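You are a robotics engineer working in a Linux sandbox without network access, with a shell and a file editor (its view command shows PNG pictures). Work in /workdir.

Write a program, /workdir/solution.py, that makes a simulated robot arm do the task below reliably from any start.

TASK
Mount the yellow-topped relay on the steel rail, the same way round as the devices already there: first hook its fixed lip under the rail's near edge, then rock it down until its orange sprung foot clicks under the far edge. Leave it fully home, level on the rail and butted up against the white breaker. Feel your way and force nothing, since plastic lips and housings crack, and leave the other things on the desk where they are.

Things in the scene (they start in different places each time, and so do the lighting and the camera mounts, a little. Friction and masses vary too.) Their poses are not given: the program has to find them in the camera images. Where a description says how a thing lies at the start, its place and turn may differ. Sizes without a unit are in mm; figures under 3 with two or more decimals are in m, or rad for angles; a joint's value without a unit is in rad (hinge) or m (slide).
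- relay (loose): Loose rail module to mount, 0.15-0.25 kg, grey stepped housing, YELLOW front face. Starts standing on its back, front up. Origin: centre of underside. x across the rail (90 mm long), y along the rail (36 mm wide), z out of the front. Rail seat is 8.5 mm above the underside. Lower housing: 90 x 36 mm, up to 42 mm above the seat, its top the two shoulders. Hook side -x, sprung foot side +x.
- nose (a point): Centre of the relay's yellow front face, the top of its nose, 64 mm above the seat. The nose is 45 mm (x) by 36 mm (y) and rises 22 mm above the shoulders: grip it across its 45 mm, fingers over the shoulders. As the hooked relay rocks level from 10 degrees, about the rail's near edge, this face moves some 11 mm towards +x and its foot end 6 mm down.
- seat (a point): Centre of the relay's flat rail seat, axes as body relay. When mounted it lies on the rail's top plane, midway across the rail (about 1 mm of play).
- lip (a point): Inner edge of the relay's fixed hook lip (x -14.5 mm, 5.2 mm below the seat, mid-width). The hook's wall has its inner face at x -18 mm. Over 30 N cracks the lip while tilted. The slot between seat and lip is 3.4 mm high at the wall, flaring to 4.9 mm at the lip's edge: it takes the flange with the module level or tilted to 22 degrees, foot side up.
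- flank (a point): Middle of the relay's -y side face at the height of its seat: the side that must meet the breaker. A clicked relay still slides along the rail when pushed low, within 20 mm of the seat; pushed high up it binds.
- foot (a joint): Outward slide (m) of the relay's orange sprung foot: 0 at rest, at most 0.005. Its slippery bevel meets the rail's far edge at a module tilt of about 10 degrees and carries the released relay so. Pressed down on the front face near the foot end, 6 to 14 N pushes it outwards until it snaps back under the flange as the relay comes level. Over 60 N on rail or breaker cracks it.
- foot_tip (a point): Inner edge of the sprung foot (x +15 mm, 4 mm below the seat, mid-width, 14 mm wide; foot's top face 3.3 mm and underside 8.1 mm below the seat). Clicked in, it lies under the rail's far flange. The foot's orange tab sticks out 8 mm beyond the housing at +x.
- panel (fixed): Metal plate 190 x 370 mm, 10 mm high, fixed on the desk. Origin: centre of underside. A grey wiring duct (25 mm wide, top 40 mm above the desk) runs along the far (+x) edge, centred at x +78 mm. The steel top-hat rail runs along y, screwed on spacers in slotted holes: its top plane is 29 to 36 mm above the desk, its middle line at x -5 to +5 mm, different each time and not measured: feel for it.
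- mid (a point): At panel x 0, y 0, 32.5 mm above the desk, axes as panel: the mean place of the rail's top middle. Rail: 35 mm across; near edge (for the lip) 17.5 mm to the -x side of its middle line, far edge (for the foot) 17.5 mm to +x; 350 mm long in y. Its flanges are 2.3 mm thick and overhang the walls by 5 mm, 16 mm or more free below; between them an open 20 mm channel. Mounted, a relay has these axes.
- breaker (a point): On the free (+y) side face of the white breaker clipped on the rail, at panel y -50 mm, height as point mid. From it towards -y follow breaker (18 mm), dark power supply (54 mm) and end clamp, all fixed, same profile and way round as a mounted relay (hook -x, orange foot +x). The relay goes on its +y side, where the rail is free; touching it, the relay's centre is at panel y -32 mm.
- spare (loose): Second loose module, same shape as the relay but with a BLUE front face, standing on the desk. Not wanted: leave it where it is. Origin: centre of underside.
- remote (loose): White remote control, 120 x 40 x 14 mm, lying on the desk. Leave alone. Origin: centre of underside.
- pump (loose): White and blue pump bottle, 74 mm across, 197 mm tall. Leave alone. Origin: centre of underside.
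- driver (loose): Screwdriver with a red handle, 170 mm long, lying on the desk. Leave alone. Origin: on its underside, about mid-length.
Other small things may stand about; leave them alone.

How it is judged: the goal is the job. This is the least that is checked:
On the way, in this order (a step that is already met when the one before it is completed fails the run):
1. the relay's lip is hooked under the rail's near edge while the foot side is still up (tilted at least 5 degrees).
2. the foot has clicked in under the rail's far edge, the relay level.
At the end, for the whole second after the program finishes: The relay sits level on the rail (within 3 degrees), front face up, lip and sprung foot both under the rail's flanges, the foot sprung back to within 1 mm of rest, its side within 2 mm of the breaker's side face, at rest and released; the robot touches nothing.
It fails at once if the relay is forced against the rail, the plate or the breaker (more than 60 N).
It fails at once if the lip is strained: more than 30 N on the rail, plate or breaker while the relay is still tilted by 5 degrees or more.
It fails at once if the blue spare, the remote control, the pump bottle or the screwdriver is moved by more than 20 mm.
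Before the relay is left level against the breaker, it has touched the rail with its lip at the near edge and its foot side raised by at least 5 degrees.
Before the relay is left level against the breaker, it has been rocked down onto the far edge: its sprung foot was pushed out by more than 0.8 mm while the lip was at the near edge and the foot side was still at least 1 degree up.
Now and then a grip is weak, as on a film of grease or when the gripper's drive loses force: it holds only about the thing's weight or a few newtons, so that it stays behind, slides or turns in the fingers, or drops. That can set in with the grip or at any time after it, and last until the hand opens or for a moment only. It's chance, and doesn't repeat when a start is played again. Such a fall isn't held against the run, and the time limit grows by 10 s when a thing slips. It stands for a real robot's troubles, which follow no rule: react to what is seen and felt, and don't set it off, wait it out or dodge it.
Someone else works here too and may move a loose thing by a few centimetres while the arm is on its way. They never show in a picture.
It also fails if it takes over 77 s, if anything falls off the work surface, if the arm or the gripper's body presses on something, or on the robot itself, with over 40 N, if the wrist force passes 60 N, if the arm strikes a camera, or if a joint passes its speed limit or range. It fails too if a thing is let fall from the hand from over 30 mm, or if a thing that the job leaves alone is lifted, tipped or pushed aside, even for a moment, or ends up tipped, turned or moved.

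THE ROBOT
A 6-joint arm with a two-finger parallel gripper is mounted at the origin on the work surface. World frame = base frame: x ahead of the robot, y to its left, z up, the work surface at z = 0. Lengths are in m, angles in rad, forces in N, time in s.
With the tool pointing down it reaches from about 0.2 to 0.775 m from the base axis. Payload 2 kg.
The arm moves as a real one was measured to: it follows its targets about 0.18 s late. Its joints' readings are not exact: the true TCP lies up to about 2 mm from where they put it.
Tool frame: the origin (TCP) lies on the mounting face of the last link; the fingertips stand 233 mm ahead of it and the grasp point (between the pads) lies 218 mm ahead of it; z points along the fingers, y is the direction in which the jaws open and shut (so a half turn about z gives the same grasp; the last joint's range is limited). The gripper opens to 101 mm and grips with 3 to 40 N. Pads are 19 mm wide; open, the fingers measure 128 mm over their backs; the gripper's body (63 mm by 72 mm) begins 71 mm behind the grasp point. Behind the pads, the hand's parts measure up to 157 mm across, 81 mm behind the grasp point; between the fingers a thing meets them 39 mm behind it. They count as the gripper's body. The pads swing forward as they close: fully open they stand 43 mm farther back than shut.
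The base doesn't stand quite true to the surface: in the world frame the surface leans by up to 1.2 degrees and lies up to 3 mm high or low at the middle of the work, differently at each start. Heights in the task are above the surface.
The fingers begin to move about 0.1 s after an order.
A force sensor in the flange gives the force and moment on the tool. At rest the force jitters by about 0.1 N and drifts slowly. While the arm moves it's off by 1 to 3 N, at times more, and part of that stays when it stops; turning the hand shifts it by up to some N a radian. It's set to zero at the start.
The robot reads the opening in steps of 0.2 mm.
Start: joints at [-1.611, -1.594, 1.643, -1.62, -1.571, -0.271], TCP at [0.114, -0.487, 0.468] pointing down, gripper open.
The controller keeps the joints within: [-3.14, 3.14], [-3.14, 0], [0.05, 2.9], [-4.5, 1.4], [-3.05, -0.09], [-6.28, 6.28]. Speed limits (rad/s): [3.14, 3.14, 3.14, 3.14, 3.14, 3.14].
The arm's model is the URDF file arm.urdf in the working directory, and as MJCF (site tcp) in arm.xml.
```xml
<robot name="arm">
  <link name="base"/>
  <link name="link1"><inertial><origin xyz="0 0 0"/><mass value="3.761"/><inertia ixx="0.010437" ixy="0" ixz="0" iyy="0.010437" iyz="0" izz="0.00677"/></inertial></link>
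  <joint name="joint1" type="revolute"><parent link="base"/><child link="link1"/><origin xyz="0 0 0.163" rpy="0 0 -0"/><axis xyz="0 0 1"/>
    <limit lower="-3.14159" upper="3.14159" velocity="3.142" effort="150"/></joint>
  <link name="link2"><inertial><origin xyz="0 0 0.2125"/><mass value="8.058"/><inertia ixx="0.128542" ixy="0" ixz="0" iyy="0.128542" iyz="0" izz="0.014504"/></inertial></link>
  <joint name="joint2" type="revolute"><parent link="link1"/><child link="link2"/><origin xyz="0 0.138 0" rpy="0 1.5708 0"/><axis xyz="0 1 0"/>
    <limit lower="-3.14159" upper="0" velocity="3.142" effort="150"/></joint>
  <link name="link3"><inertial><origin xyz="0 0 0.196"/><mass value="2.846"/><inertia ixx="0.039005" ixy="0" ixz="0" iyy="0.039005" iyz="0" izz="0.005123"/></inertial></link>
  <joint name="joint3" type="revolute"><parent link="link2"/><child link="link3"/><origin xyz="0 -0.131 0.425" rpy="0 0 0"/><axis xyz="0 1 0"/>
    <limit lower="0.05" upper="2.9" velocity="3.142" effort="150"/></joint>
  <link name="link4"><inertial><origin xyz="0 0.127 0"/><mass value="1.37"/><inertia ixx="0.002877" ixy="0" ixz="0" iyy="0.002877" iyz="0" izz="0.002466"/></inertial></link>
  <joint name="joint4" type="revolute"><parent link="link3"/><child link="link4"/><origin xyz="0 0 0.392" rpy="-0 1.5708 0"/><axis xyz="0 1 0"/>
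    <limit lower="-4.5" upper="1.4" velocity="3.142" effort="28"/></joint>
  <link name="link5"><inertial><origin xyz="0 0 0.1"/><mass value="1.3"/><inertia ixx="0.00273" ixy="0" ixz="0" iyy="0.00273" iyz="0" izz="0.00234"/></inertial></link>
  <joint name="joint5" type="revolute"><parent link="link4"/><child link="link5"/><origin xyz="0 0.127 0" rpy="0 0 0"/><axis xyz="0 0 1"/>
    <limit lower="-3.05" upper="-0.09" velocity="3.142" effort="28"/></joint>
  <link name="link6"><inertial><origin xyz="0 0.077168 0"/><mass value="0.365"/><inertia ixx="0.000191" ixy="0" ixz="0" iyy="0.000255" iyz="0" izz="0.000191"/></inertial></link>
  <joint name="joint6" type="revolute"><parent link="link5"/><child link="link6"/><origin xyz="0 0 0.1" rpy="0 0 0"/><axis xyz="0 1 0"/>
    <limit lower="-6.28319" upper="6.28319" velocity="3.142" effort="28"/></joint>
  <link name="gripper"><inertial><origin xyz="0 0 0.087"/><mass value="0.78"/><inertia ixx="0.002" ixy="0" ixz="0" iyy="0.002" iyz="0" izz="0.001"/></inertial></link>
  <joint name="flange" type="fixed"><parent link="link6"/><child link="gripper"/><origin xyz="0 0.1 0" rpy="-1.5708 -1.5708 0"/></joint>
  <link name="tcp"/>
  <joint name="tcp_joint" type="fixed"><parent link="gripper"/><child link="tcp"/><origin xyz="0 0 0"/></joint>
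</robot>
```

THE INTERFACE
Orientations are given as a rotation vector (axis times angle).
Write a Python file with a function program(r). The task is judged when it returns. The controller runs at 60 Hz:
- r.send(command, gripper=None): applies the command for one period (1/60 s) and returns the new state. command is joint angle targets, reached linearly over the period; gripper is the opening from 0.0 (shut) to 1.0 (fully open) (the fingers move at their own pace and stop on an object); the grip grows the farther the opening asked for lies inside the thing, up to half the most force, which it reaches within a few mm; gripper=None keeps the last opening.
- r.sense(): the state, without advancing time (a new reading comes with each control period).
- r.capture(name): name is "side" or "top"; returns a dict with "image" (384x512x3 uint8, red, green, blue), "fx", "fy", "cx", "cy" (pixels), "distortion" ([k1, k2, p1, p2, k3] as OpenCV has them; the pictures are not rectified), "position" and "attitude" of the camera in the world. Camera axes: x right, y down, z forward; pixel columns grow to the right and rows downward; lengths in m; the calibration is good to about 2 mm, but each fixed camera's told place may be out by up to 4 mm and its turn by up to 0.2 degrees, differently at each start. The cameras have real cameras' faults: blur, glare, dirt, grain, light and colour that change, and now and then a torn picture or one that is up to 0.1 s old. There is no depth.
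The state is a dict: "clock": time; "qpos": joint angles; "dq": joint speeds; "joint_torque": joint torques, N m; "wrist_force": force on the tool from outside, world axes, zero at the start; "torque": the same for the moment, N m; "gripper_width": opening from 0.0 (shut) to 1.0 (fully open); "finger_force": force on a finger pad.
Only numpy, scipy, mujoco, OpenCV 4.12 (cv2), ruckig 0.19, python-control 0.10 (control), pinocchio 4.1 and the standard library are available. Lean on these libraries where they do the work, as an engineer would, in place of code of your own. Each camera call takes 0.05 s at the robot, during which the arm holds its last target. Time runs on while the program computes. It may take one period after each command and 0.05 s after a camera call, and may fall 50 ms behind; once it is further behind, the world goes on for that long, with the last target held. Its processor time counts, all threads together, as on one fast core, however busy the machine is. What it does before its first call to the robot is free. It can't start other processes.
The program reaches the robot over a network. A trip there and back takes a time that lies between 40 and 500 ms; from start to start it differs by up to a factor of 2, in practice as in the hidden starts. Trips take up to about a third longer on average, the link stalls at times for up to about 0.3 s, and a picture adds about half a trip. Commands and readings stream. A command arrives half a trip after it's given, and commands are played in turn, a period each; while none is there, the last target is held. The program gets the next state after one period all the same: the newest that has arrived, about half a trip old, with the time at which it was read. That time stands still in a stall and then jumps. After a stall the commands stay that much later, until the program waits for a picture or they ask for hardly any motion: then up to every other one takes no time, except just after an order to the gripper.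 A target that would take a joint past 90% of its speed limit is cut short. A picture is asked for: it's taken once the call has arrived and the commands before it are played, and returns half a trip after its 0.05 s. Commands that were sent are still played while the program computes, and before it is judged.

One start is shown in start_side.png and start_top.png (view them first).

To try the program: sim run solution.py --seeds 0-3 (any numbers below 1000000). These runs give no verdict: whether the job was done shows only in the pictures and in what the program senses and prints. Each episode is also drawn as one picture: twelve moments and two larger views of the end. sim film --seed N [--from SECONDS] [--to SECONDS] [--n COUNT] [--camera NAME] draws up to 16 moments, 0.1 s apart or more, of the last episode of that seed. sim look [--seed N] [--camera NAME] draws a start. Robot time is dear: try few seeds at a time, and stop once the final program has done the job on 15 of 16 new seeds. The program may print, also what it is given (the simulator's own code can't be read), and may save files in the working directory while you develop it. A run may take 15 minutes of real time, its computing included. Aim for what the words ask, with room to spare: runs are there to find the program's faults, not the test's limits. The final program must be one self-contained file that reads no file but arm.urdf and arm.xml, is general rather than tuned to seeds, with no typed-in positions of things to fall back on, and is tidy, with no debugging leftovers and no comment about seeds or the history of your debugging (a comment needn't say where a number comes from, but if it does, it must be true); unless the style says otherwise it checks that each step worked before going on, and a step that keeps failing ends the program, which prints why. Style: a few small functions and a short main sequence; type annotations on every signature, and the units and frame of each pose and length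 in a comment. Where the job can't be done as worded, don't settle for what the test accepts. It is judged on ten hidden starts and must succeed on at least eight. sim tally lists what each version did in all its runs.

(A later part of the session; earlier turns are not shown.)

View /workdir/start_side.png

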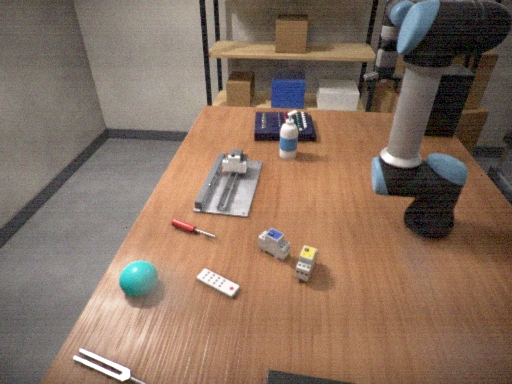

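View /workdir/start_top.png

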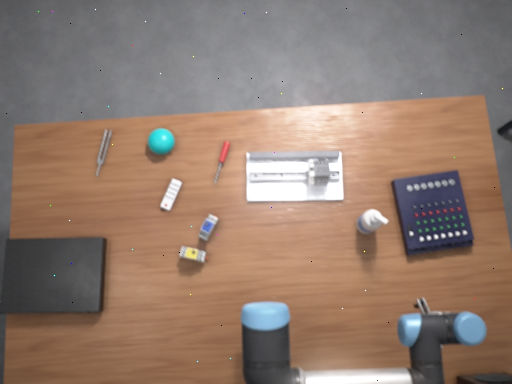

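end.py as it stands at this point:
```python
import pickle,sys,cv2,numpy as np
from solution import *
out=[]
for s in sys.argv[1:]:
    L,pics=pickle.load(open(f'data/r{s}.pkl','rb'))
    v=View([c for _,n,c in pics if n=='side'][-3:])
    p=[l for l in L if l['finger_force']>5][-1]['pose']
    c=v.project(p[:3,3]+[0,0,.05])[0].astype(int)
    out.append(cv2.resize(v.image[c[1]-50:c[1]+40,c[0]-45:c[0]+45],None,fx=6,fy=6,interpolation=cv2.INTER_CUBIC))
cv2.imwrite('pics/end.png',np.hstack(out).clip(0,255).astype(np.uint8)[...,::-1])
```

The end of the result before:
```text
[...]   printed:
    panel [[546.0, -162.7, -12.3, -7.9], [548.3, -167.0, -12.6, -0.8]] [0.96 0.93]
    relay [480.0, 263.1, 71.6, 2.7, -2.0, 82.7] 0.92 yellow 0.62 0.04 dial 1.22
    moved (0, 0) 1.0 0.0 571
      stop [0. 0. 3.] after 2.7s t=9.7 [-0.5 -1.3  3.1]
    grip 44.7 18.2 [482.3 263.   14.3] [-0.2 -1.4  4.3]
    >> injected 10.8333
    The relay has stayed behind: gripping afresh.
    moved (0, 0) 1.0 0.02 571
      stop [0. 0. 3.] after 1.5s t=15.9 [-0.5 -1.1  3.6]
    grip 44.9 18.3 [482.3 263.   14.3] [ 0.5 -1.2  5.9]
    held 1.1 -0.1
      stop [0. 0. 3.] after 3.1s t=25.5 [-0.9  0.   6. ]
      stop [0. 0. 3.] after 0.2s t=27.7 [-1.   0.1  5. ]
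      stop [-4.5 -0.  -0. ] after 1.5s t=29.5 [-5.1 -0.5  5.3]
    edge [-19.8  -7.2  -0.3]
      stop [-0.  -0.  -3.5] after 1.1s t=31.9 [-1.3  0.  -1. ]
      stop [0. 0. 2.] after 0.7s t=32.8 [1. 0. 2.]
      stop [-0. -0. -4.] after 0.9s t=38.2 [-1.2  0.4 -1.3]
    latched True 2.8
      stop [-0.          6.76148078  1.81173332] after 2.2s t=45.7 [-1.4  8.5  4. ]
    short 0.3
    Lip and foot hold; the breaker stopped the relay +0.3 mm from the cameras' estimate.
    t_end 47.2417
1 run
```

```bash
cd /workdir; cp solution.py old/v3_dbg.py; sed -i '/#DBG/d' solution.py; awk 'length>120' solution.py; wc -l solution.py; sed -n '1,/^# -* the job/p' solution.py
```

```bash
cd /workdir; sim run solution.py --seeds 200-207 | tee fin1.txt
```

```text
631 solution.py
"""Mount the yellow relay on the rail: hook its lip, rock it down, push it up to the breaker.

Units are m, rad, N and s. Poses are 4x4 matrices, in the world frame unless said otherwise.
  relay frame: centre of the relay's seat; x towards its foot, z out of its yellow face.
  hand frame:  fixed to the tool, where the relay frame lies when the relay is properly held.
  panel frame: centre of the plate's underside; x towards the duct, z up.
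  rail frame:  middle of the rail's top plane at panel y = 0; axes as the panel's.
"""
import itertools
from collections.abc import Callable
from typing import Any, NamedTuple

import cv2
import mujoco
import numpy as np
from scipy.ndimage import map_coordinates, maximum_filter
from scipy.optimize import approx_fprime, least_squares
from scipy.spatial.transform import Rotation

Array = np.ndarray
MM, DEG, PERIOD = 1e-3, np.pi / 180, 1 / 60
X, Y, Z = np.eye(3)
STILL = np.zeros(3)


class StepFailed(Exception):
    """A step did not have the effect it should have."""


class NotHeld(Exception):
    """The relay is not in the hand and has to be looked for."""


def shift(x: float = 0, y: float = 0, z: float = 0) -> Array:
    """Pose of a translation (m)."""
    pose = np.eye(4)
    pose[:3, 3] = x, y, z
    return pose


def turn(rotation: Array) -> Array:
    """Pose of a rotation vector (rad)."""
    pose = np.eye(4)
    pose[:3, :3] = Rotation.from_rotvec(rotation).as_matrix()
    return pose


def apply(pose: Array, points: Array) -> Array:
    """Carry points (m) from the pose's own frame into its parent frame."""
    return points @ pose[:3, :3].T + pose[:3, 3]


def boxes(*spans: tuple[float, ...]) -> Array:
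    """The eight corners (m) of each box given as (x0, x1, y0, y1, z0, z1) in mm."""
    return MM * np.array([list(itertools.product(*np.reshape(span, (3, 2)))) for span in spans])


# Shapes for the cameras. Each box has one colour and hides those listed before it.
RELAY = boxes((-45, 45, -18, 18, 0, 42), (-45, 45, -18, 18, 42, 42),  # relay frame: housing, shoulders,
              (-22.5, 22.5, -18, 18, 42, 64), (-20.5, 20.5, -17, 17, 64, 64))  # nose, yellow face
DIAL = boxes((4, 9, 3, 8, 64, 65))  # relay frame: the dark dial on the yellow face
PLATE = boxes((-95, 95, -185, 185, 0, 10), (65.5, 90.5, -175, 175, 10, 40))  # panel frame: plate, duct
RAIL = boxes((-17.5, 17.5, -175, 175, 0, 0),  # rail frame: rail,
             (-45, 45, -122, -68, 0, 42), (-22.5, 22.5, -122, -68, 42, 64),  # power supply,
             (-45, 45, -68, -50, 0, 42), (-22.5, 22.5, -68, -50, 42, 64))  # breaker
WIDE_FINGERS = boxes((-55, -40, -9, 9, 56, 95), (40, 55, -9, 9, 56, 95), (-75, 75, -14, 14, 95, 160))  # hand frame

NOSE = 64 * MM * Z  # m, relay frame: centre of the yellow face
SHOULDERS = MM * np.array([[-38, 0, 42], [38, 0, 42]])  # m, relay frame: a point on each
HOOK = -18 * MM  # m, relay x of the hook wall's inner face
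SEAT_HEIGHT, RAIL_HEIGHT = 8.5 * MM, 32.5 * MM  # m above the desk: standing relay's seat, mean rail top
MOUNT_Y, HOME_Y = -7 * MM, -32 * MM  # m, rail y of the relay's centre: being mounted, against the breaker
NEAR_EDGE = -17.5 * MM  # m, rail x
TILT = 21 * DEG  # rad, foot side up by enough for the foot to clear the far flange while sliding on
RESTING_TILT = 12 * DEG  # rad, the hooked relay's foot is just above the far edge, so it may be let go

TOOL = shift(z=269.6 * MM) @ turn(90 * DEG * Z) @ turn(np.pi * X)  # TCP in the hand frame
SHUT_TIP = TOOL[2, 3] - 233 * MM  # m, hand z of the shut fingers' tips
WIDE, LOOSE, SQUEEZE = 0.8, 0.55, 0.3  # openings: coming down, around the nose, gripping it
NOSE_OPENING = 45 / 101  # the opening with both pads flat on the nose
SWING = 3.6 * MM  # m along hand -z that the fingertips advance from LOOSE to gripping
UNSURE_SAG = 12 * MM  # m, world z: a sound grip may seem to sag this far, being off centre
FIRM = 15.0  # N, least finger force of a sound grip
JAM = 26.0  # N, contact force at which any feeling motion is broken off
WEIGHT, LEVER = 2.0, 0.235  # the relay's mean weight (N) and its distance from the flange (m)
GIVE = MM * np.array([0.25, 0.25, 0.08])  # m/s per N of force error, along the hand's axes
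CAMERAS = "top", "side"
TRIES = 4


# ---------------------------------------------------------------- seeing

class View:
    """One camera's picture, the median of three so as to shed torn ones, and its calibration."""

    def __init__(self, robot: Any, camera: str, correction: Array = STILL) -> None:
        """The correction (m, world) is added to the camera's told place."""
        shots = [robot.capture(camera) for _ in range(3)]
        shot = shots[0]
        self.matrix = np.array([[shot["fx"], 0, shot["cx"]], [0, shot["fy"], shot["cy"]], [0, 0, 1]])
        self.distortion = np.asarray(shot["distortion"], float)
        self.position = shot["position"] + correction
        self.axes = Rotation.from_rotvec(shot["attitude"]).as_matrix()
        self.image = np.median([s["image"] for s in shots], axis=0).astype(np.float32)
        red, green, blue = cv2.split(self.image)
        self.yellow = cv2.medianBlur(np.maximum(green - blue - np.abs(red - green), 0) / (green + 30), 3)
        warm = np.minimum.accumulate(self.image, axis=2)  # blue and green things count as grey
        light = warm.mean(axis=2, keepdims=True)
        self.tints = np.dstack([(warm - light) / (light + 30), 0.15 * light / 255])  # little changed by shade

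    def project(self, points: Array) -> Array:
        """Pixels (column, row) of points (m, world)."""
        local = (points.reshape(-1, 3) - self.position) @ self.axes
        return cv2.projectPoints(local, STILL, STILL, self.matrix, self.distortion)[0][:, 0]

    def unproject(self, pixel: Array, height: float) -> Array:
        """The point (m, world) at world z = height that shows in a pixel."""
        flat = cv2.undistortPoints(np.array([[pixel]], float), self.matrix, self.distortion)[0, 0]
        ray = self.axes @ np.append(flat, 1)
        return self.position + ray * (height - self.position[2]) / ray[2]

    def mask(self, points: Array, margin: int) -> Array:
        """Which pixels lie within a margin (pixels) of the outline of points (m, world)."""
        hull = cv2.convexHull(self.project(points).round().astype(np.int32))
        inside = cv2.fillConvexPoly(np.zeros(self.image.shape[:2], np.uint8), hull, 1)
        return cv2.dilate(inside, np.ones((2 * margin + 1,) * 2)) > 0

    def sample(self, channel: Array, points: Array) -> float:
        """Mean of one channel of the picture at points (m, world)."""
        return float(map_coordinates(channel, self.project(points).T[::-1], order=1).mean())


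class Panel(NamedTuple):
    """What the cameras tell about the fixed things."""
    rail: Array  # pose of the rail frame
    parts: Array  # box corners (m, world)
    corrections: dict[str, Array]  # m, world: shift of each camera that makes the two agree on the rail


def mismatch(view: View, parts: Array, pixels: Array) -> Array:
    """What boxes (m, world), each in its best colour, leave unexplained in pixels; at most 1 in norm."""
    layers, bare = [], np.ones(len(pixels))
    for corners in view.project(parts).reshape(-1, 8, 2)[::-1]:
        hull = cv2.convexHull(np.float32(corners))[:, 0]
        normals = (np.roll(hull, -1, axis=0) - hull)[:, ::-1] * [1, -1]
        normals /= np.linalg.norm(normals, axis=1, keepdims=True)
        outside = (normals @ pixels.T - (normals * hull).sum(axis=1, keepdims=True)).max(axis=0)
        layers.append(bare * (0.5 - 0.5 * np.tanh(outside)))
        bare = bare - layers[-1]
    shares, seen = np.array(layers + [bare]), view.tints[pixels[:, 1], pixels[:, 0]]
    paints = np.linalg.solve(shares @ shares.T + 0.1 * np.eye(len(shares)), shares @ seen)
    return (seen - shares.T @ paints).ravel() / np.linalg.norm(seen - seen.mean(axis=0))


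def fit(views: list[View], model: Callable[[Array], Array], guesses: list[Array], backdrop: Array = PLATE[:0],
        stiffness: Array | float = 0.0, outline: slice = slice(None)) -> tuple[Array, float]:
    """Fit a model (values -> boxes; m, world) from its best guess, to which the stiffness ties it.

    Only pixels around the boxes in `outline` count, and a view counts less the worse it fits.
    Returns the values and the share of those pixels' variance that is explained in the best view.
    """
    def around(sets: list[Array]) -> list[Array]:
        parts = np.array([model(values)[outline] for values in sets])
        return [np.argwhere(view.mask(parts, 4))[:, ::-1] for view in views]

    def unexplained(values: Array) -> list[Array]:
        return [mismatch(view, np.vstack([backdrop, model(values)]), pixels) for view, pixels in zip(views, regions)]

    def misfits(values: Array) -> Array:
        return np.array([rest @ rest for rest in unexplained(values)])

    def error(values: Array) -> Array:
        return np.hstack([*map(np.multiply, weights, unexplained(values)), stiffness * (values - first)])

    regions = around(guesses)
    best = first = min(guesses, key=lambda guess: misfits(guess).prod())
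    weights = np.ones(len(views))
    for _ in range(3):
        regions = around([best])
        best = least_squares(error, best, lambda values: approx_fprime(values, error, 2e-4),
                             x_scale="jac", ftol=1e-3, max_nfev=12).x
        misfit = misfits(best)
        weights = np.minimum(0.2 / misfit, 1)
    return best, 1 - misfit.min()


def triangulate(views: list[View], points: Array, doubts: Array) -> tuple[Array, Array]:
    """Likeliest place of a point that each camera has located at its nominal height, give or take a doubt.

    Also returns the share of each camera's error that is put down to its calibration. All in m, world.
    """
    rays = points - [view.position for view in views]
    calibration = (2.3 * MM) ** 2 + (0.12 * DEG) ** 2 * np.sum(rays ** 2, axis=1)  # variances
    variances = calibration + doubts ** 2
    weights = [(np.eye(3) - np.outer(ray, ray) / (ray @ ray)) / variance for ray, variance in zip(rays, variances)]
    weights[0] += np.outer(Z, Z) / (3.5 * MM) ** 2  # the nominal height
    place = np.linalg.solve(sum(weights), sum(map(np.matmul, weights, points)))
    return place, (place - points) * (calibration / variances)[:, None]


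def greyness(view: View, ticks: Array) -> Array:
    """Map of how grey things look at the plate's height, on a grid of these world x and y (m)."""
    pixels = np.float32([[0.7, 0.9], [1.3, 0.9], [1.3, 1.3], [0.7, 1.3]] * view.matrix[:2, 2])
    cells = [(view.unproject(pixel, PLATE[0, -1, 2])[:2] - ticks[0]) / (ticks[1] - ticks[0]) for pixel in pixels]
    grey = np.clip(view.tints[..., 2] - view.tints[..., 0] + 0.35, 0, 0.3)
    return cv2.warpPerspective(grey, cv2.getPerspectiveTransform(pixels, np.float32(cells)), (len(ticks),) * 2)


def rough_panel(views: list[View]) -> Array:
    """World x, y (m) and yaw (rad) of the plate-sized grey rectangle in reach, its x away from the robot."""
    cell, half = 5 * MM, 46
    ticks = np.arange(-1, 1, cell)
    grey = sum(greyness(view, ticks) for view in views)
    cells = cell * np.stack(np.meshgrid(*[np.arange(-half, half + 1)] * 2), axis=-1)
    reach = np.hypot(*np.meshgrid(*[ticks[half:-half]] * 2))
    matches = []
    for yaw in np.arange(-90, 90, 3) * DEG:
        outside = (np.abs(cells @ turn(yaw * Z)[:2, :2]) - PLATE[0, -1, :2]).max(axis=-1)
        inner, rim = outside < 0, (outside > 0) & (outside < 20 * MM)
        match = cv2.matchTemplate(grey, np.float32(inner / inner.sum() - rim / rim.sum()), cv2.TM_CCORR)
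        _, score, _, at = cv2.minMaxLoc(match, np.uint8((reach > 0.25) & (reach < 0.775)))
        matches.append((score, yaw, *ticks[np.add(at, half)]))
    _, yaw, x, y = max(matches)
    return np.array([x, y, yaw if x * np.cos(yaw) + y * np.sin(yaw) > 0 else yaw + np.pi])


def find_panel(robot: Any) -> Panel:
    """Locate the plate in both cameras, and by it the rail's mean place; the rest is left to touch."""
    def model(values: Array) -> Array:
        x, y, yaw, across = values  # panel's world x, y (m) and yaw (rad); rail's panel x (m)
        return apply(shift(x, y) @ turn(yaw * Z), np.vstack([PLATE, RAIL + [across, 0, RAIL_HEIGHT]]))

    views = [View(robot, camera) for camera in CAMERAS]
    guess = np.append(rough_panel(views), 0)
    fits, qualities = map(np.array, zip(*(fit([view], model, [guess], outline=slice(len(PLATE))) for view in views)))
    if qualities.max() < 0.5:
        raise StepFailed("the panel is not to be seen")
    place, corrections = triangulate(views, np.c_[fits[:, :2], [RAIL_HEIGHT] * 2], 15 * MM * (1 - qualities))
    rail = shift(*place) @ turn(np.average(fits[:, 2], weights=[1.5, 1] / (1 - qualities)) * Z)
    return Panel(rail, apply(rail, np.vstack([PLATE - RAIL_HEIGHT * Z, RAIL])), dict(zip(CAMERAS, corrections)))


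def yellow_spots(view: View) -> list[tuple[float, View, Array]]:
    """Strength, view and pixel of each small yellow patch within the arm's reach."""
    peak = cv2.GaussianBlur(view.yellow, (0, 0), 3) - cv2.GaussianBlur(view.yellow, (0, 0), 8)
    found = np.argwhere((peak == maximum_filter(peak, 15)) & (peak > 0.01))
    return [(peak[tuple(at)], view, at[::-1]) for at in found
            if 0.2 < np.hypot(*view.unproject(at[::-1], SEAT_HEIGHT + NOSE[2])[:2]) < 0.775]


def find_relay(views: list[View], panel: Panel) -> Array:
    """Pose of the relay, standing on the desk or leaning on the panel, from both cameras."""
    def pose(values: Array) -> Array:
        """Values: the nose's place (m), its lean about x and y, and its yaw (rad), all in the world."""
        return shift(*values[:3]) @ turn(np.append(values[3:5], 0)) @ turn(values[5] * Z) @ shift(*-NOSE)

    for _, seer, pixel in sorted(sum(map(yellow_spots, views), []), key=lambda spot: -spot[0])[:4]:
        spot = apply(np.linalg.inv(panel.rail), seer.unproject(pixel, SEAT_HEIGHT + NOSE[2]))  # m, rail frame
        on_plate = np.all(np.abs(spot[:2]) < PLATE[0, -1, :2] + 20 * MM)
        heights = NOSE[2] + np.linspace(SEAT_HEIGHT, RAIL_HEIGHT, 3 if on_plate else 1)  # m, world z of the nose
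        guesses = [np.r_[seer.unproject(pixel, z), 0, 0, yaw] for z in heights for yaw in np.arange(0, 180, 15) * DEG]
        values, quality = fit(views, lambda v: apply(pose(v), RELAY), guesses, panel.parts,
                              stiffness=np.array([2, 2, 20, 0.3, 0.3, 0.1]))
        near, far = (sum(view.sample(view.image[..., 1], apply(pose(values), at)) for view in views)
                     for at in (DIAL, DIAL * [-1, -1, 1]))
        face, *shoulders = (sum(view.sample(view.yellow, apply(pose(values), at)) for view in views)
                            for at in (DIAL * [1, -1, 1], *SHOULDERS))
        lean = np.hypot(*values[3:5])
        if quality > 0.65 and face > min(shoulders) + 0.05 and lean < 35 * DEG:
            values[2] = max(values[2], heights[0]) if on_plate else heights[0]
            values[3:5] *= on_plate and lean > 6 * DEG  # any other lean is the fit's noise
            values[5] += np.pi * (near > far)  # the dark dial marks the foot's end
            return pose(values)
    raise NotHeld("the relay is not to be seen with its front up")


def has_moved(before: View, now: View, relay: Array, hand: Array) -> bool:
    """Whether the relay has left its pose between two pictures, the wide open hand hiding part of it."""
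    hidden = np.any([now.mask(part, 3) for part in apply(hand, WIDE_FINGERS)], axis=0)
    rows, columns = np.nonzero(before.mask(apply(relay, RELAY), 3) & ~hidden)
    height, width = hidden.shape

    def change(by: tuple[int, int]) -> float:
        there = now.tints[(rows + by[0]) % height, (columns + by[1]) % width]
        return np.var(there - before.tints[rows, columns], axis=0).sum()

    best = min(itertools.product(range(-12, 13), repeat=2), key=change)
    return bool(np.hypot(*best) >= 2 and change(best) < 0.85 * change((0, 0)))


def sag(side: View, hand: Array) -> float:
    """How far (m, world z) the held relay's yellow face shows below its place; UNSURE_SAG if it is unclear."""
    yellow = side.yellow * side.mask(apply(hand, RELAY[2]), 5)
    face = np.argwhere(yellow > max(0.45 * yellow.max(), 0.04))[:, ::-1]
    if not 0.3 < len(face) / side.mask(apply(hand, RELAY[3]), 0).sum() < 1.6:
        return UNSURE_SAG
    centre, *neighbours = side.project(apply(hand, NOSE) + MM * np.array([STILL, side.axes[:, 0], -Z]))
    aside, down = MM * np.linalg.solve((neighbours - centre).T, face.mean(axis=0) - centre)
    return max(down, 0) if max(abs(aside), -down) < 12 * MM else UNSURE_SAG


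# ---------------------------------------------------------------- moving

class Arm:
    """The robot, commanded by poses of the hand frame."""

    def __init__(self, robot: Any) -> None:
        self.model = mujoco.MjModel.from_xml_path("arm.xml")
        self.data = mujoco.MjData(self.model)
        self.robot, self.state = robot, robot.sense()
        self.joints = np.array(self.state["qpos"])  # rad, as last commanded
        self.target = self.parked = self.pose()
        self.opening = 1.0
        self.zero = np.zeros(6)  # N and N m, world axes: the wrench when touching nothing
        self.heft = 2.0  # N m of moment read per sine of the empty hand's tilt; refined by tare
        self.backlog = 0  # periods by which a stall of the link still delays the commands

    def tool_pose(self, joints: Array) -> Array:
        """Pose of the TCP for joint angles (rad)."""
        self.data.qpos[:] = joints
        mujoco.mj_kinematics(self.model, self.data)
        pose = shift(*self.data.site("tcp").xpos)
        pose[:3, :3] = self.data.site("tcp").xmat.reshape(3, 3)
        return pose

    def pose(self) -> Array:
        """Pose of the hand as last measured."""
        return self.tool_pose(self.state["qpos"]) @ np.linalg.inv(TOOL)

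    def wrench(self) -> Array:
        """Force (N) and moment (N m) at the flange in world axes, less gravity's share."""
        held = self.opening == SQUEEZE
        gravity = (self.heft + held * WEIGHT * LEVER) * np.cross(self.pose()[:3, 2], Z)
        return np.r_[self.state["wrist_force"] + held * WEIGHT * Z, self.state["torque"] - gravity]

    def load(self) -> Array:
        """Contact force (N, hand axes); x and y come from the moment, which is far less noisy."""
        force, moment = (self.wrench() - self.zero).reshape(2, 3) @ self.target[:3, :3]
        return np.array([-moment[1] / TOOL[2, 3], moment[0] / TOOL[2, 3], force[2]])

    def has_lost_hold(self) -> bool:
        """Whether the fingers, told to grip, have closed on nothing."""
        return self.opening == SQUEEZE and self.state["gripper_width"] < SQUEEZE + 0.03

    def is_pried(self) -> bool:
        """Whether the gripped relay has turned and forced the fingers apart."""
        return self.opening == SQUEEZE and self.state["gripper_width"] > NOSE_OPENING + 0.02

    def grips_firmly(self) -> bool:
        """Whether both pads press flat and hard on the relay's nose."""
        return self.state["finger_force"] > FIRM and abs(self.state["gripper_width"] - NOSE_OPENING) < 0.02

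    def step(self, target: Array) -> None:
        """Command a hand pose close to the last one, for one period."""
        goal, jacobian = target @ TOOL, np.zeros((6, 6))
        for _ in range(2):
            now = self.tool_pose(self.joints)
            mujoco.mj_comPos(self.model, self.data)
            mujoco.mj_jacSite(self.model, self.data, jacobian[:3], jacobian[3:], self.model.site("tcp").id)
            twist = Rotation.from_matrix(goal[:3, :3] @ now[:3, :3].T).as_rotvec()
            self.joints = self.joints + np.linalg.solve(jacobian, np.r_[(goal - now)[:3, 3], twist])
        clock = self.state["clock"]
        self.target, self.state = target, self.robot.send(self.joints, self.opening)
        self.backlog = self.backlog + 1 if self.state["clock"] == clock else max(self.backlog - 1, 0)

    def creep(self, target: Array) -> None:
        """Step to a hand pose, sit out any stall of the link, and check that a gripped relay is still there."""
        self.step(target)
        while self.backlog > 1:
            self.step(target)
        if self.has_lost_hold():
            raise NotHeld("the relay has slipped out of the fingers")

    def wait(self, seconds: float) -> Array:
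        """Hold still; returns the mean wrench."""
        readings = []
        for _ in range(round(seconds / PERIOD)):
            self.creep(self.target)
            readings.append(self.wrench())
        return np.mean(readings, axis=0)

    def relax(self) -> None:
        """Take the target back to where the hand is, which unloads a contact."""
        self.creep(self.pose())
        self.wait(0.2)

    def tare(self) -> None:
        """Come to rest and take the present wrench as that of touching nothing."""
        self.wait(0.35)
        self.zero = self.wait(0.15)
        tilt = np.cross(self.pose()[:3, 2], Z)
        if np.linalg.norm(tilt) > 12 * DEG:
            excess = self.zero[3:] @ tilt / (tilt @ tilt)
            self.heft += excess
            self.zero[3:] -= excess * tilt

    def move(self, goal: Array, speed: float = 0.25) -> None:
        """Swing the hand smoothly round the base to a pose, at about this mean speed (m/s) at most."""
        bearings = [np.arctan2(pose[1, 3], pose[0, 3]) for pose in (self.target, goal)]
        start, end = (turn(-bearing * Z) @ pose for bearing, pose in zip(bearings, (self.target, goal)))
        twist = Rotation.from_matrix(start[:3, :3].T @ end[:3, :3]).as_rotvec()
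        if abs(self.joints[5] - twist[2]) > 5.7:  # the long way round keeps the last joint in range
            twist *= 1 - 2 * np.pi / np.linalg.norm(twist)
        seconds = 0.4 + max(np.linalg.norm((goal - self.target)[:3, 3]) / speed, np.linalg.norm(twist) / 1.3)
        for u in np.linspace(0, 1, round(seconds / PERIOD))[1:]:
            share = u ** 3 * (10 - 15 * u + 6 * u * u)
            self.step(turn(np.interp(share, [0, 1], bearings) * Z) @ shift(*share * (end - start)[:3, 3])
                      @ start @ turn(share * twist))


def glide(arm: Arm, seconds: float, motion: Array, keep: Array | None = None, stop: Array | None = None) -> bool:
    """Repeat a small motion (pose in the hand frame) every period; returns whether it was stopped.

    Across that motion the hand gives way so as to keep a contact force; it ends when the contact
    force reaches `stop`, or pries a weak grip open before that. Forces: N, hand axes.
    """
    give = GIVE if stop is None else GIVE * (stop == 0)
    for _ in range(round(seconds / PERIOD)):
        load = arm.load()
        if stop is not None and (load @ stop > stop @ stop or arm.is_pried()):
            arm.relax()
            return True
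        if np.linalg.norm(load) > JAM:
            arm.relax()
            raise StepFailed("the relay jams")
        drift = STILL if keep is None else np.clip(give * (load - keep), -2 * MM, 2 * MM)
        arm.creep(arm.target @ motion @ shift(*drift * PERIOD))
    return False


def feel(arm: Arm, direction: Array, speed: float, reach: float, force: float, keep: Array | None = None) -> bool:
    """Move along a direction (hand axes) at a speed (m/s); whether a force (N) resisted within reach (m)."""
    return glide(arm, reach / speed, shift(*direction * speed * PERIOD), keep, -force * direction)


def rock(arm: Arm, tilt: float, speed: float, keep: Array | None = None, stop: Array | None = None,
         pivot: float = HOOK) -> bool:
    """Turn to a tilt (rad, foot side up) at a speed (rad/s) about the seat's line at hand x = pivot (m)."""
    angle = np.arcsin(arm.target[2, 0]) - tilt
    motion = shift(x=pivot) @ turn(np.sign(angle) * speed * PERIOD * Y) @ shift(x=-pivot)
    return glide(arm, abs(angle) / speed, motion, keep, stop)


# ---------------------------------------------------------------- the job
```

```text
seed 200: ran (45.05 s, 0.33 s of it while the program computed)
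  peaks (forces smoothed over 0.04 s; joint_speed as a share of its limit): {'wrist_N': 15.93, 'joint_speed': 0.62}
  printed:
    Lip and foot hold; the breaker stopped the relay +3.6 mm from the cameras' estimate.
seed 201: ran (46.16 s, 0.33 s of it while the program computed)
  peaks (forces smoothed over 0.04 s; joint_speed as a share of its limit): {'wrist_N': 11.08, 'joint_speed': 0.57}
  printed:
    Lip and foot hold; the breaker stopped the relay -2.6 mm from the cameras' estimate.
seed 202: ran (42.77 s, 0.34 s of it while the program computed)
  peaks (forces smoothed over 0.04 s; joint_speed as a share of its limit): {'wrist_N': 12.16, 'joint_speed': 0.62}
  printed:
    Lip and foot hold; the breaker stopped the relay -0.2 mm from the cameras' estimate.
seed 203: ran (55.39 s, 0.5 s of it while the program computed)
  peaks (forces smoothed over 0.04 s; joint_speed as a share of its limit): {'wrist_N': 15.37, 'joint_speed': 0.64}; upsets: ['relay was moved 23 mm at 5.1 s']
  printed:
    Trying again: the relay has been moved.
    Lip and foot hold; the breaker stopped the relay -2.4 mm from the cameras' estimate.
seed 204: ran (41.45 s, 0.37 s of it while the program computed)
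  peaks (forces smoothed over 0.04 s; joint_speed as a share of its limit): {'wrist_N': 11.28, 'joint_speed': 0.65}
  printed:
    Lip and foot hold; the breaker stopped the relay +2.9 mm from the cameras' estimate.
seed 205: ran (54.9 s, 0.5 s of it while the program computed)
  peaks (forces smoothed over 0.04 s; joint_speed as a share of its limit): {'wrist_N': 11.75, 'joint_speed': 0.61}; upsets: ['relay was moved 21 mm at 4.7 s']
  printed:
    Trying again: the relay has been moved.
    Lip and foot hold; the breaker stopped the relay -3.4 mm from the cameras' estimate.
seed 206: ran (55.25 s, 0.48 s of it while the program computed)
  peaks (forces smoothed over 0.04 s; joint_speed as a share of its limit): {'wrist_N': 15.35, 'joint_speed': 0.59}; upsets: ['relay was moved 22 mm at 4.6 s']
  printed:
    Trying again: the relay has been moved.
    Lip and foot hold; the breaker stopped the relay +0.5 mm from the cameras' estimate.
seed 207: ran (53.82 s, 0.46 s of it while the program computed)
  peaks (forces smoothed over 0.04 s; joint_speed as a share of its limit): {'wrist_N': 11.32, 'joint_speed': 0.61}; upsets: ['relay was moved 16 mm at 3.6 s']
  printed:
    Trying again: the relay has been moved.
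    Lip and foot hold; the breaker stopped the relay -1.1 mm from the cameras' estimate.
seed 200 drawn, picture: /workdir/pics/film_50_200.png
seed 201 drawn, picture: /workdir/pics/film_50_201.png
seed 202 drawn, picture: /workdir/pics/film_50_202.png
seed 203 drawn, picture: /workdir/pics/film_50_203.png
seed 204 drawn, picture: /workdir/pics/film_50_204.png
seed 205 drawn, picture: /workdir/pics/film_50_205.png
seed 206 drawn, picture: /workdir/pics/film_50_206.png
seed 207 drawn, picture: /workdir/pics/film_50_207.png
8 run
```

```bash
cd /workdir; sim run solution.py --seeds 208-215 | tee fin2.txt | grep -v drawn; python - <<'E'
import re,cv2,numpy as np
fs=re.findall(r'/workdir/pics/\S+png',open('fin1.txt').read()+open('fin2.txt').read())
for k in (0,1):
    t=[]
    for f in fs[8*k:8*k+8]:
        im=cv2.imread(f); a=cv2.resize(im[810:1010,140:440],None,fx=1.8,fy=1.8,interpolation=cv2.INTER_CUBIC); b=cv2.resize(im[820:940,860:1000],None,fx=3,fy=3,interpolation=cv2.INTER_CUBIC)
        c=np.hstack([a,b]); cv2.putText(c,f[-7:-4],(5,25),0,.8,(0,255,255),2); t.append(c)
    cv2.imwrite(f'pics/ends{k}.png',np.vstack([np.hstack(t[i:i+2]) for i in range(0,8,2)]))
E
```

View /workdir/pics/ends0.png

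View /workdir/pics/ends1.png

```text
seed 208: ran (46.02 s, 0.37 s of it while the program computed)
  peaks (forces smoothed over 0.04 s; joint_speed as a share of its limit): {'wrist_N': 11.83, 'joint_speed': 0.57}
  printed:
    Lip and foot hold; the breaker stopped the relay +2.5 mm from the cameras' estimate.
seed 209: ran (39.67 s, 0.35 s of it while the program computed)
  peaks (forces smoothed over 0.04 s; joint_speed as a share of its limit): {'wrist_N': 11.87, 'joint_speed': 0.5}
  printed:
    Lip and foot hold; the breaker stopped the relay +6.4 mm from the cameras' estimate.
seed 210: ran (47.79 s, 0.47 s of it while the program computed)
  peaks (forces smoothed over 0.04 s; joint_speed as a share of its limit): {'wrist_N': 14.0, 'joint_speed': 0.55}; upsets: ['relay was moved 23 mm at 4.3 s']
  printed:
    Trying again: the relay has been moved.
    Lip and foot hold; the breaker stopped the relay +8.9 mm from the cameras' estimate.
seed 211: ran (52.38 s, 0.45 s of it while the program computed)
  peaks (forces smoothed over 0.04 s; joint_speed as a share of its limit): {'wrist_N': 10.39, 'joint_speed': 0.63}; upsets: ['relay was moved 22 mm at 4.6 s']
  printed:
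    Trying again: the relay has been moved.
    Lip and foot hold; the breaker stopped the relay +3.1 mm from the cameras' estimate.
seed 212: ran (43.93 s, 0.33 s of it while the program computed)
  peaks (forces smoothed over 0.04 s; joint_speed as a share of its limit): {'wrist_N': 15.33, 'joint_speed': 0.55}
  printed:
    Lip and foot hold; the breaker stopped the relay +0.7 mm from the cameras' estimate.
seed 213: ran (45.66 s, 0.4 s of it while the program computed)
  peaks (forces smoothed over 0.04 s; joint_speed as a share of its limit): {'wrist_N': 12.58, 'joint_speed': 0.51}
  printed:
    Lip and foot hold; the breaker stopped the relay -3.4 mm from the cameras' estimate.
seed 214: ran (49.8 s, 0.51 s of it while the program computed)
  peaks (forces smoothed over 0.04 s; joint_speed as a share of its limit): {'wrist_N': 16.14, 'joint_speed': 0.48}; upsets: ['relay was moved 24 mm at 3.6 s']
  printed:
    Trying again: the relay has been moved.
    Lip and foot hold; the breaker stopped the relay +2.6 mm from the cameras' estimate.
seed 215: ran (53.16 s, 0.48 s of it while the program computed)
  peaks (forces smoothed over 0.04 s; joint_speed as a share of its limit): {'wrist_N': 13.69, 'joint_speed': 0.65}; upsets: ['relay was moved 25 mm at 3.7 s']
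  printed:
    Trying again: the relay has been moved.
    Lip and foot hold; the breaker stopped the relay -2.3 mm from the cameras' estimate.
8 run
```

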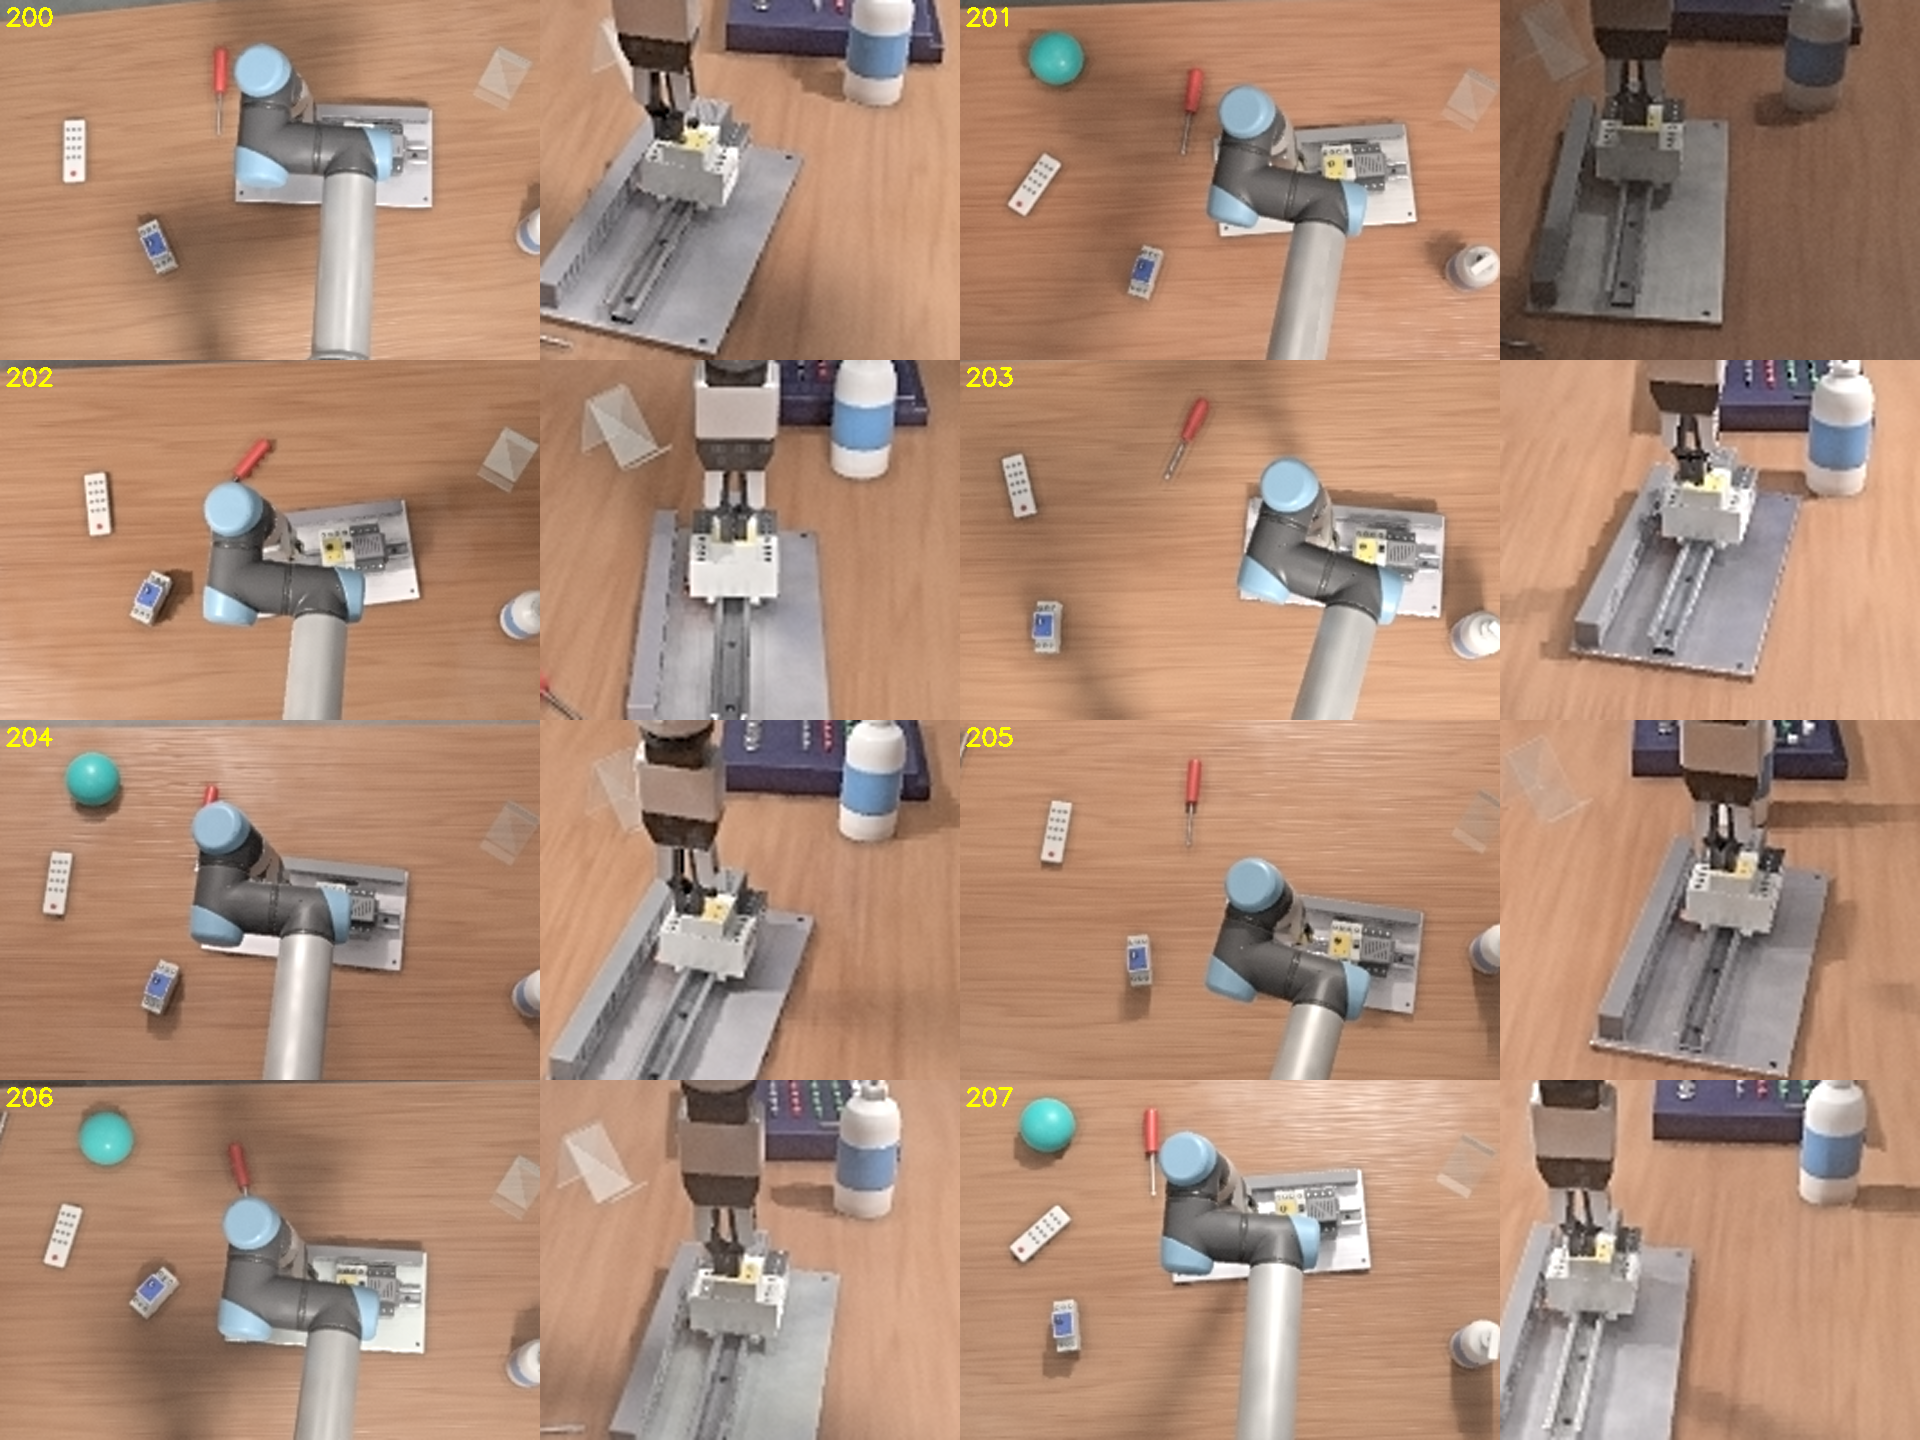

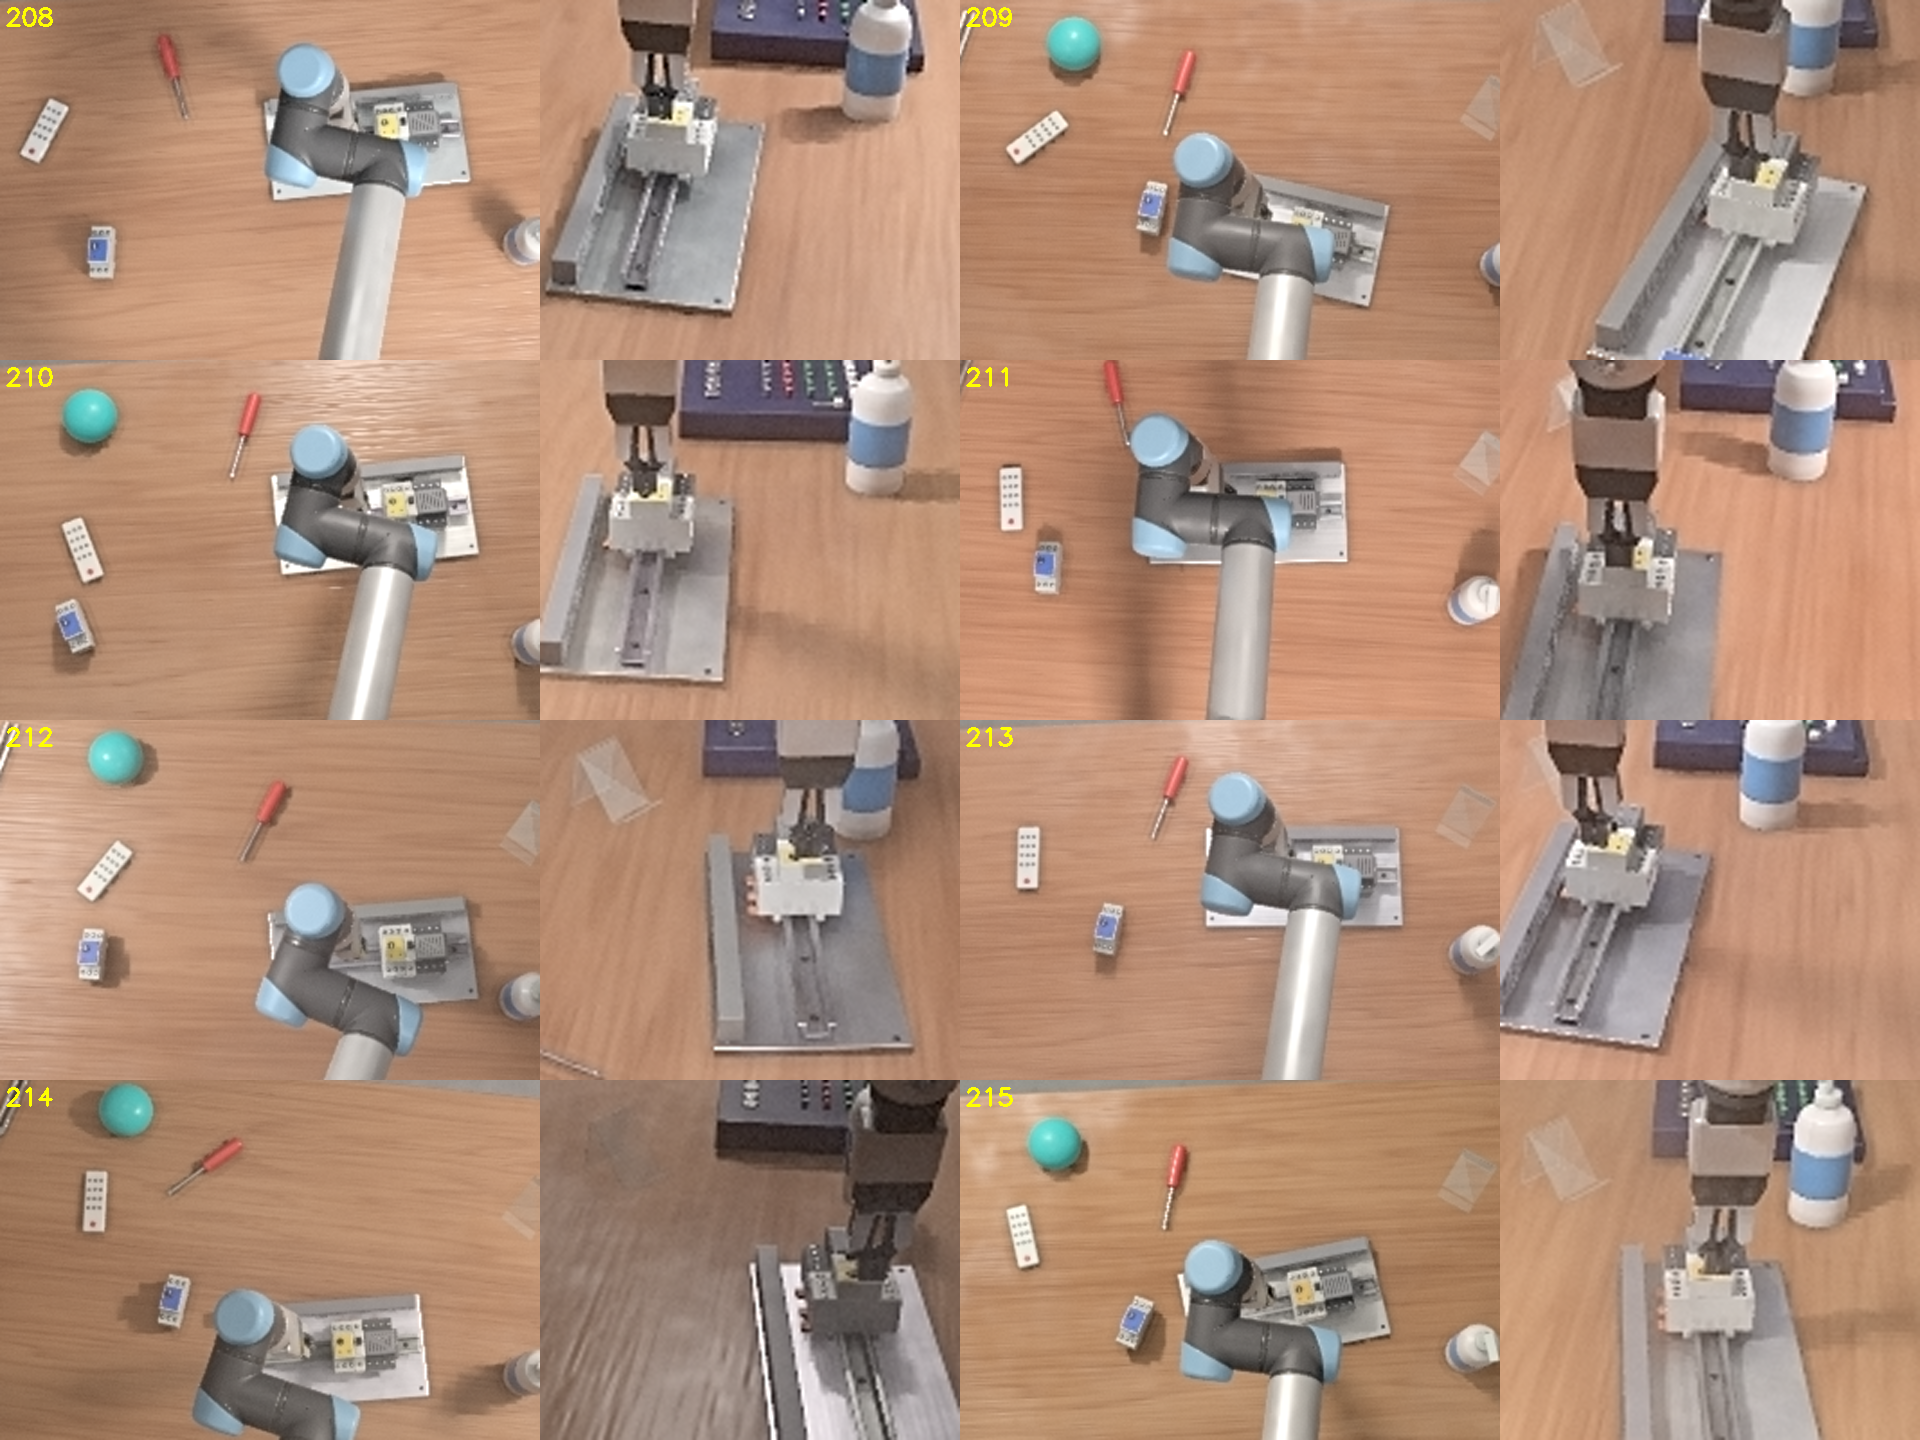

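```bash
cd /workdir; python - <<'E'
import re,cv2,numpy as np
fs={f[-7:-4]:f for f in re.findall(r'/workdir/pics/\S+png',open('fin1.txt').read()+open('fin2.txt').read())}
t=[]
for s,(x,y) in {'210':(405,143),'209':(352,222),'212':(405,230),'202':(345,188)}.items():
    x,y=int(140+x/1.8),int(810+y/1.8); c=cv2.resize(cv2.imread(fs[s])[y-22:y+22,x-22:x+22],None,fx=9,fy=9,interpolation=cv2.INTER_CUBIC); cv2.putText(c,s,(5,25),0,.8,(0,0,255),2); t.append(c)
cv2.imwrite('pics/end.png',np.hstack(t))
E
sim tally | tail -12; grep -n -i -E "DBG|seed|pickle" solution.py; python -m pyflakes solution.py
```

View /workdir/pics/end.png

```text
version 9, dev.py: 1 runs, on seeds 14; peak wrist force 12 N, highest fall 0 mm, largest shift of a thing to be left alone 0 mm
version 10, dev.py: 1 runs, on seeds 14; peak wrist force 12 N, highest fall 0 mm, largest shift of a thing to be left alone 0 mm
version 11, dev.py: 1 runs, on seeds 6; peak wrist force 13 N, highest fall 0 mm, largest shift of a thing to be left alone 0 mm
version 12, dev.py: 1 runs, on seeds 12; peak wrist force 39 N, highest fall 0 mm, largest shift of a thing to be left alone 0 mm
version 13, dev.py: 1 runs, on seeds 12; peak wrist force 17 N, highest fall 0 mm, largest shift of a thing to be left alone 0 mm
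version 14, dev.py: 1 runs, on seeds 16; peak wrist force 21 N, highest fall 0 mm, largest shift of a thing to be left alone 0 mm
version 15, solution.py: 6 runs, on seeds 100-105; peak wrist force 18 N, highest fall 0 mm, largest shift of a thing to be left alone 0 mm
version 16, dev.py: 1 runs, on seeds 104; peak wrist force 0 N, highest fall 0 mm, largest shift of a thing to be left alone 0 mm
version 17, dev.py: 1 runs, on seeds 103; peak wrist force 15 N, highest fall 0 mm, largest shift of a thing to be left alone 0 mm
version 18, dev.py: 1 runs, on seeds 104; peak wrist force 11 N, highest fall 0 mm, largest shift of a thing to be left alone 0 mm
version 19, dev.py: 1 runs, on seeds 7; peak wrist force 16 N, highest fall 0 mm, largest shift of a thing to be left alone 0 mm
version 20, solution.py as it stands: 16 runs, on seeds 200-215; peak wrist force 16 N, highest fall 0 mm, largest shift of a thing to be left alone 0 mm
```

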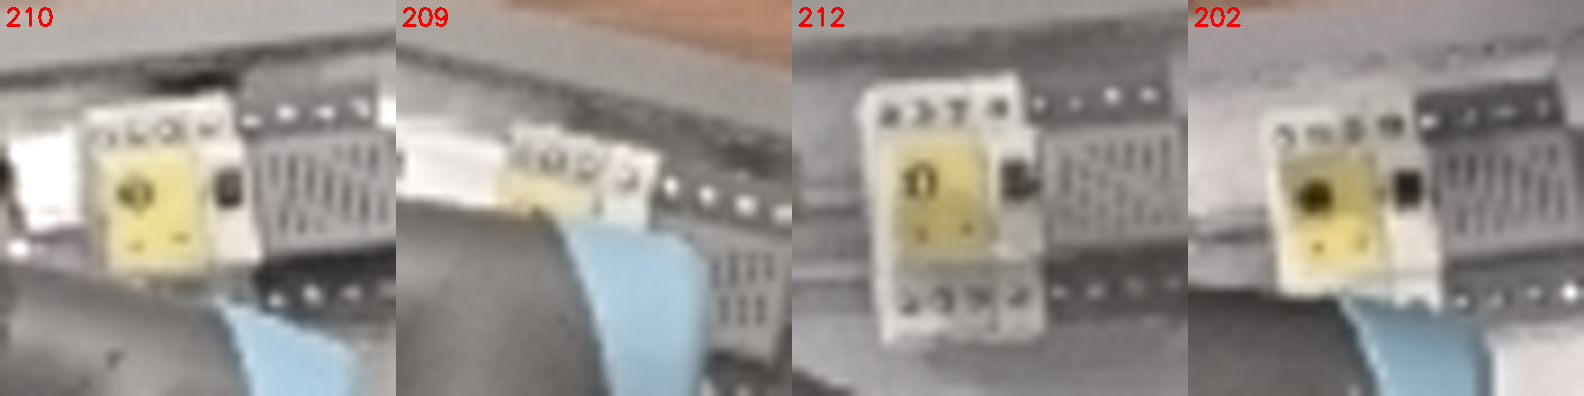

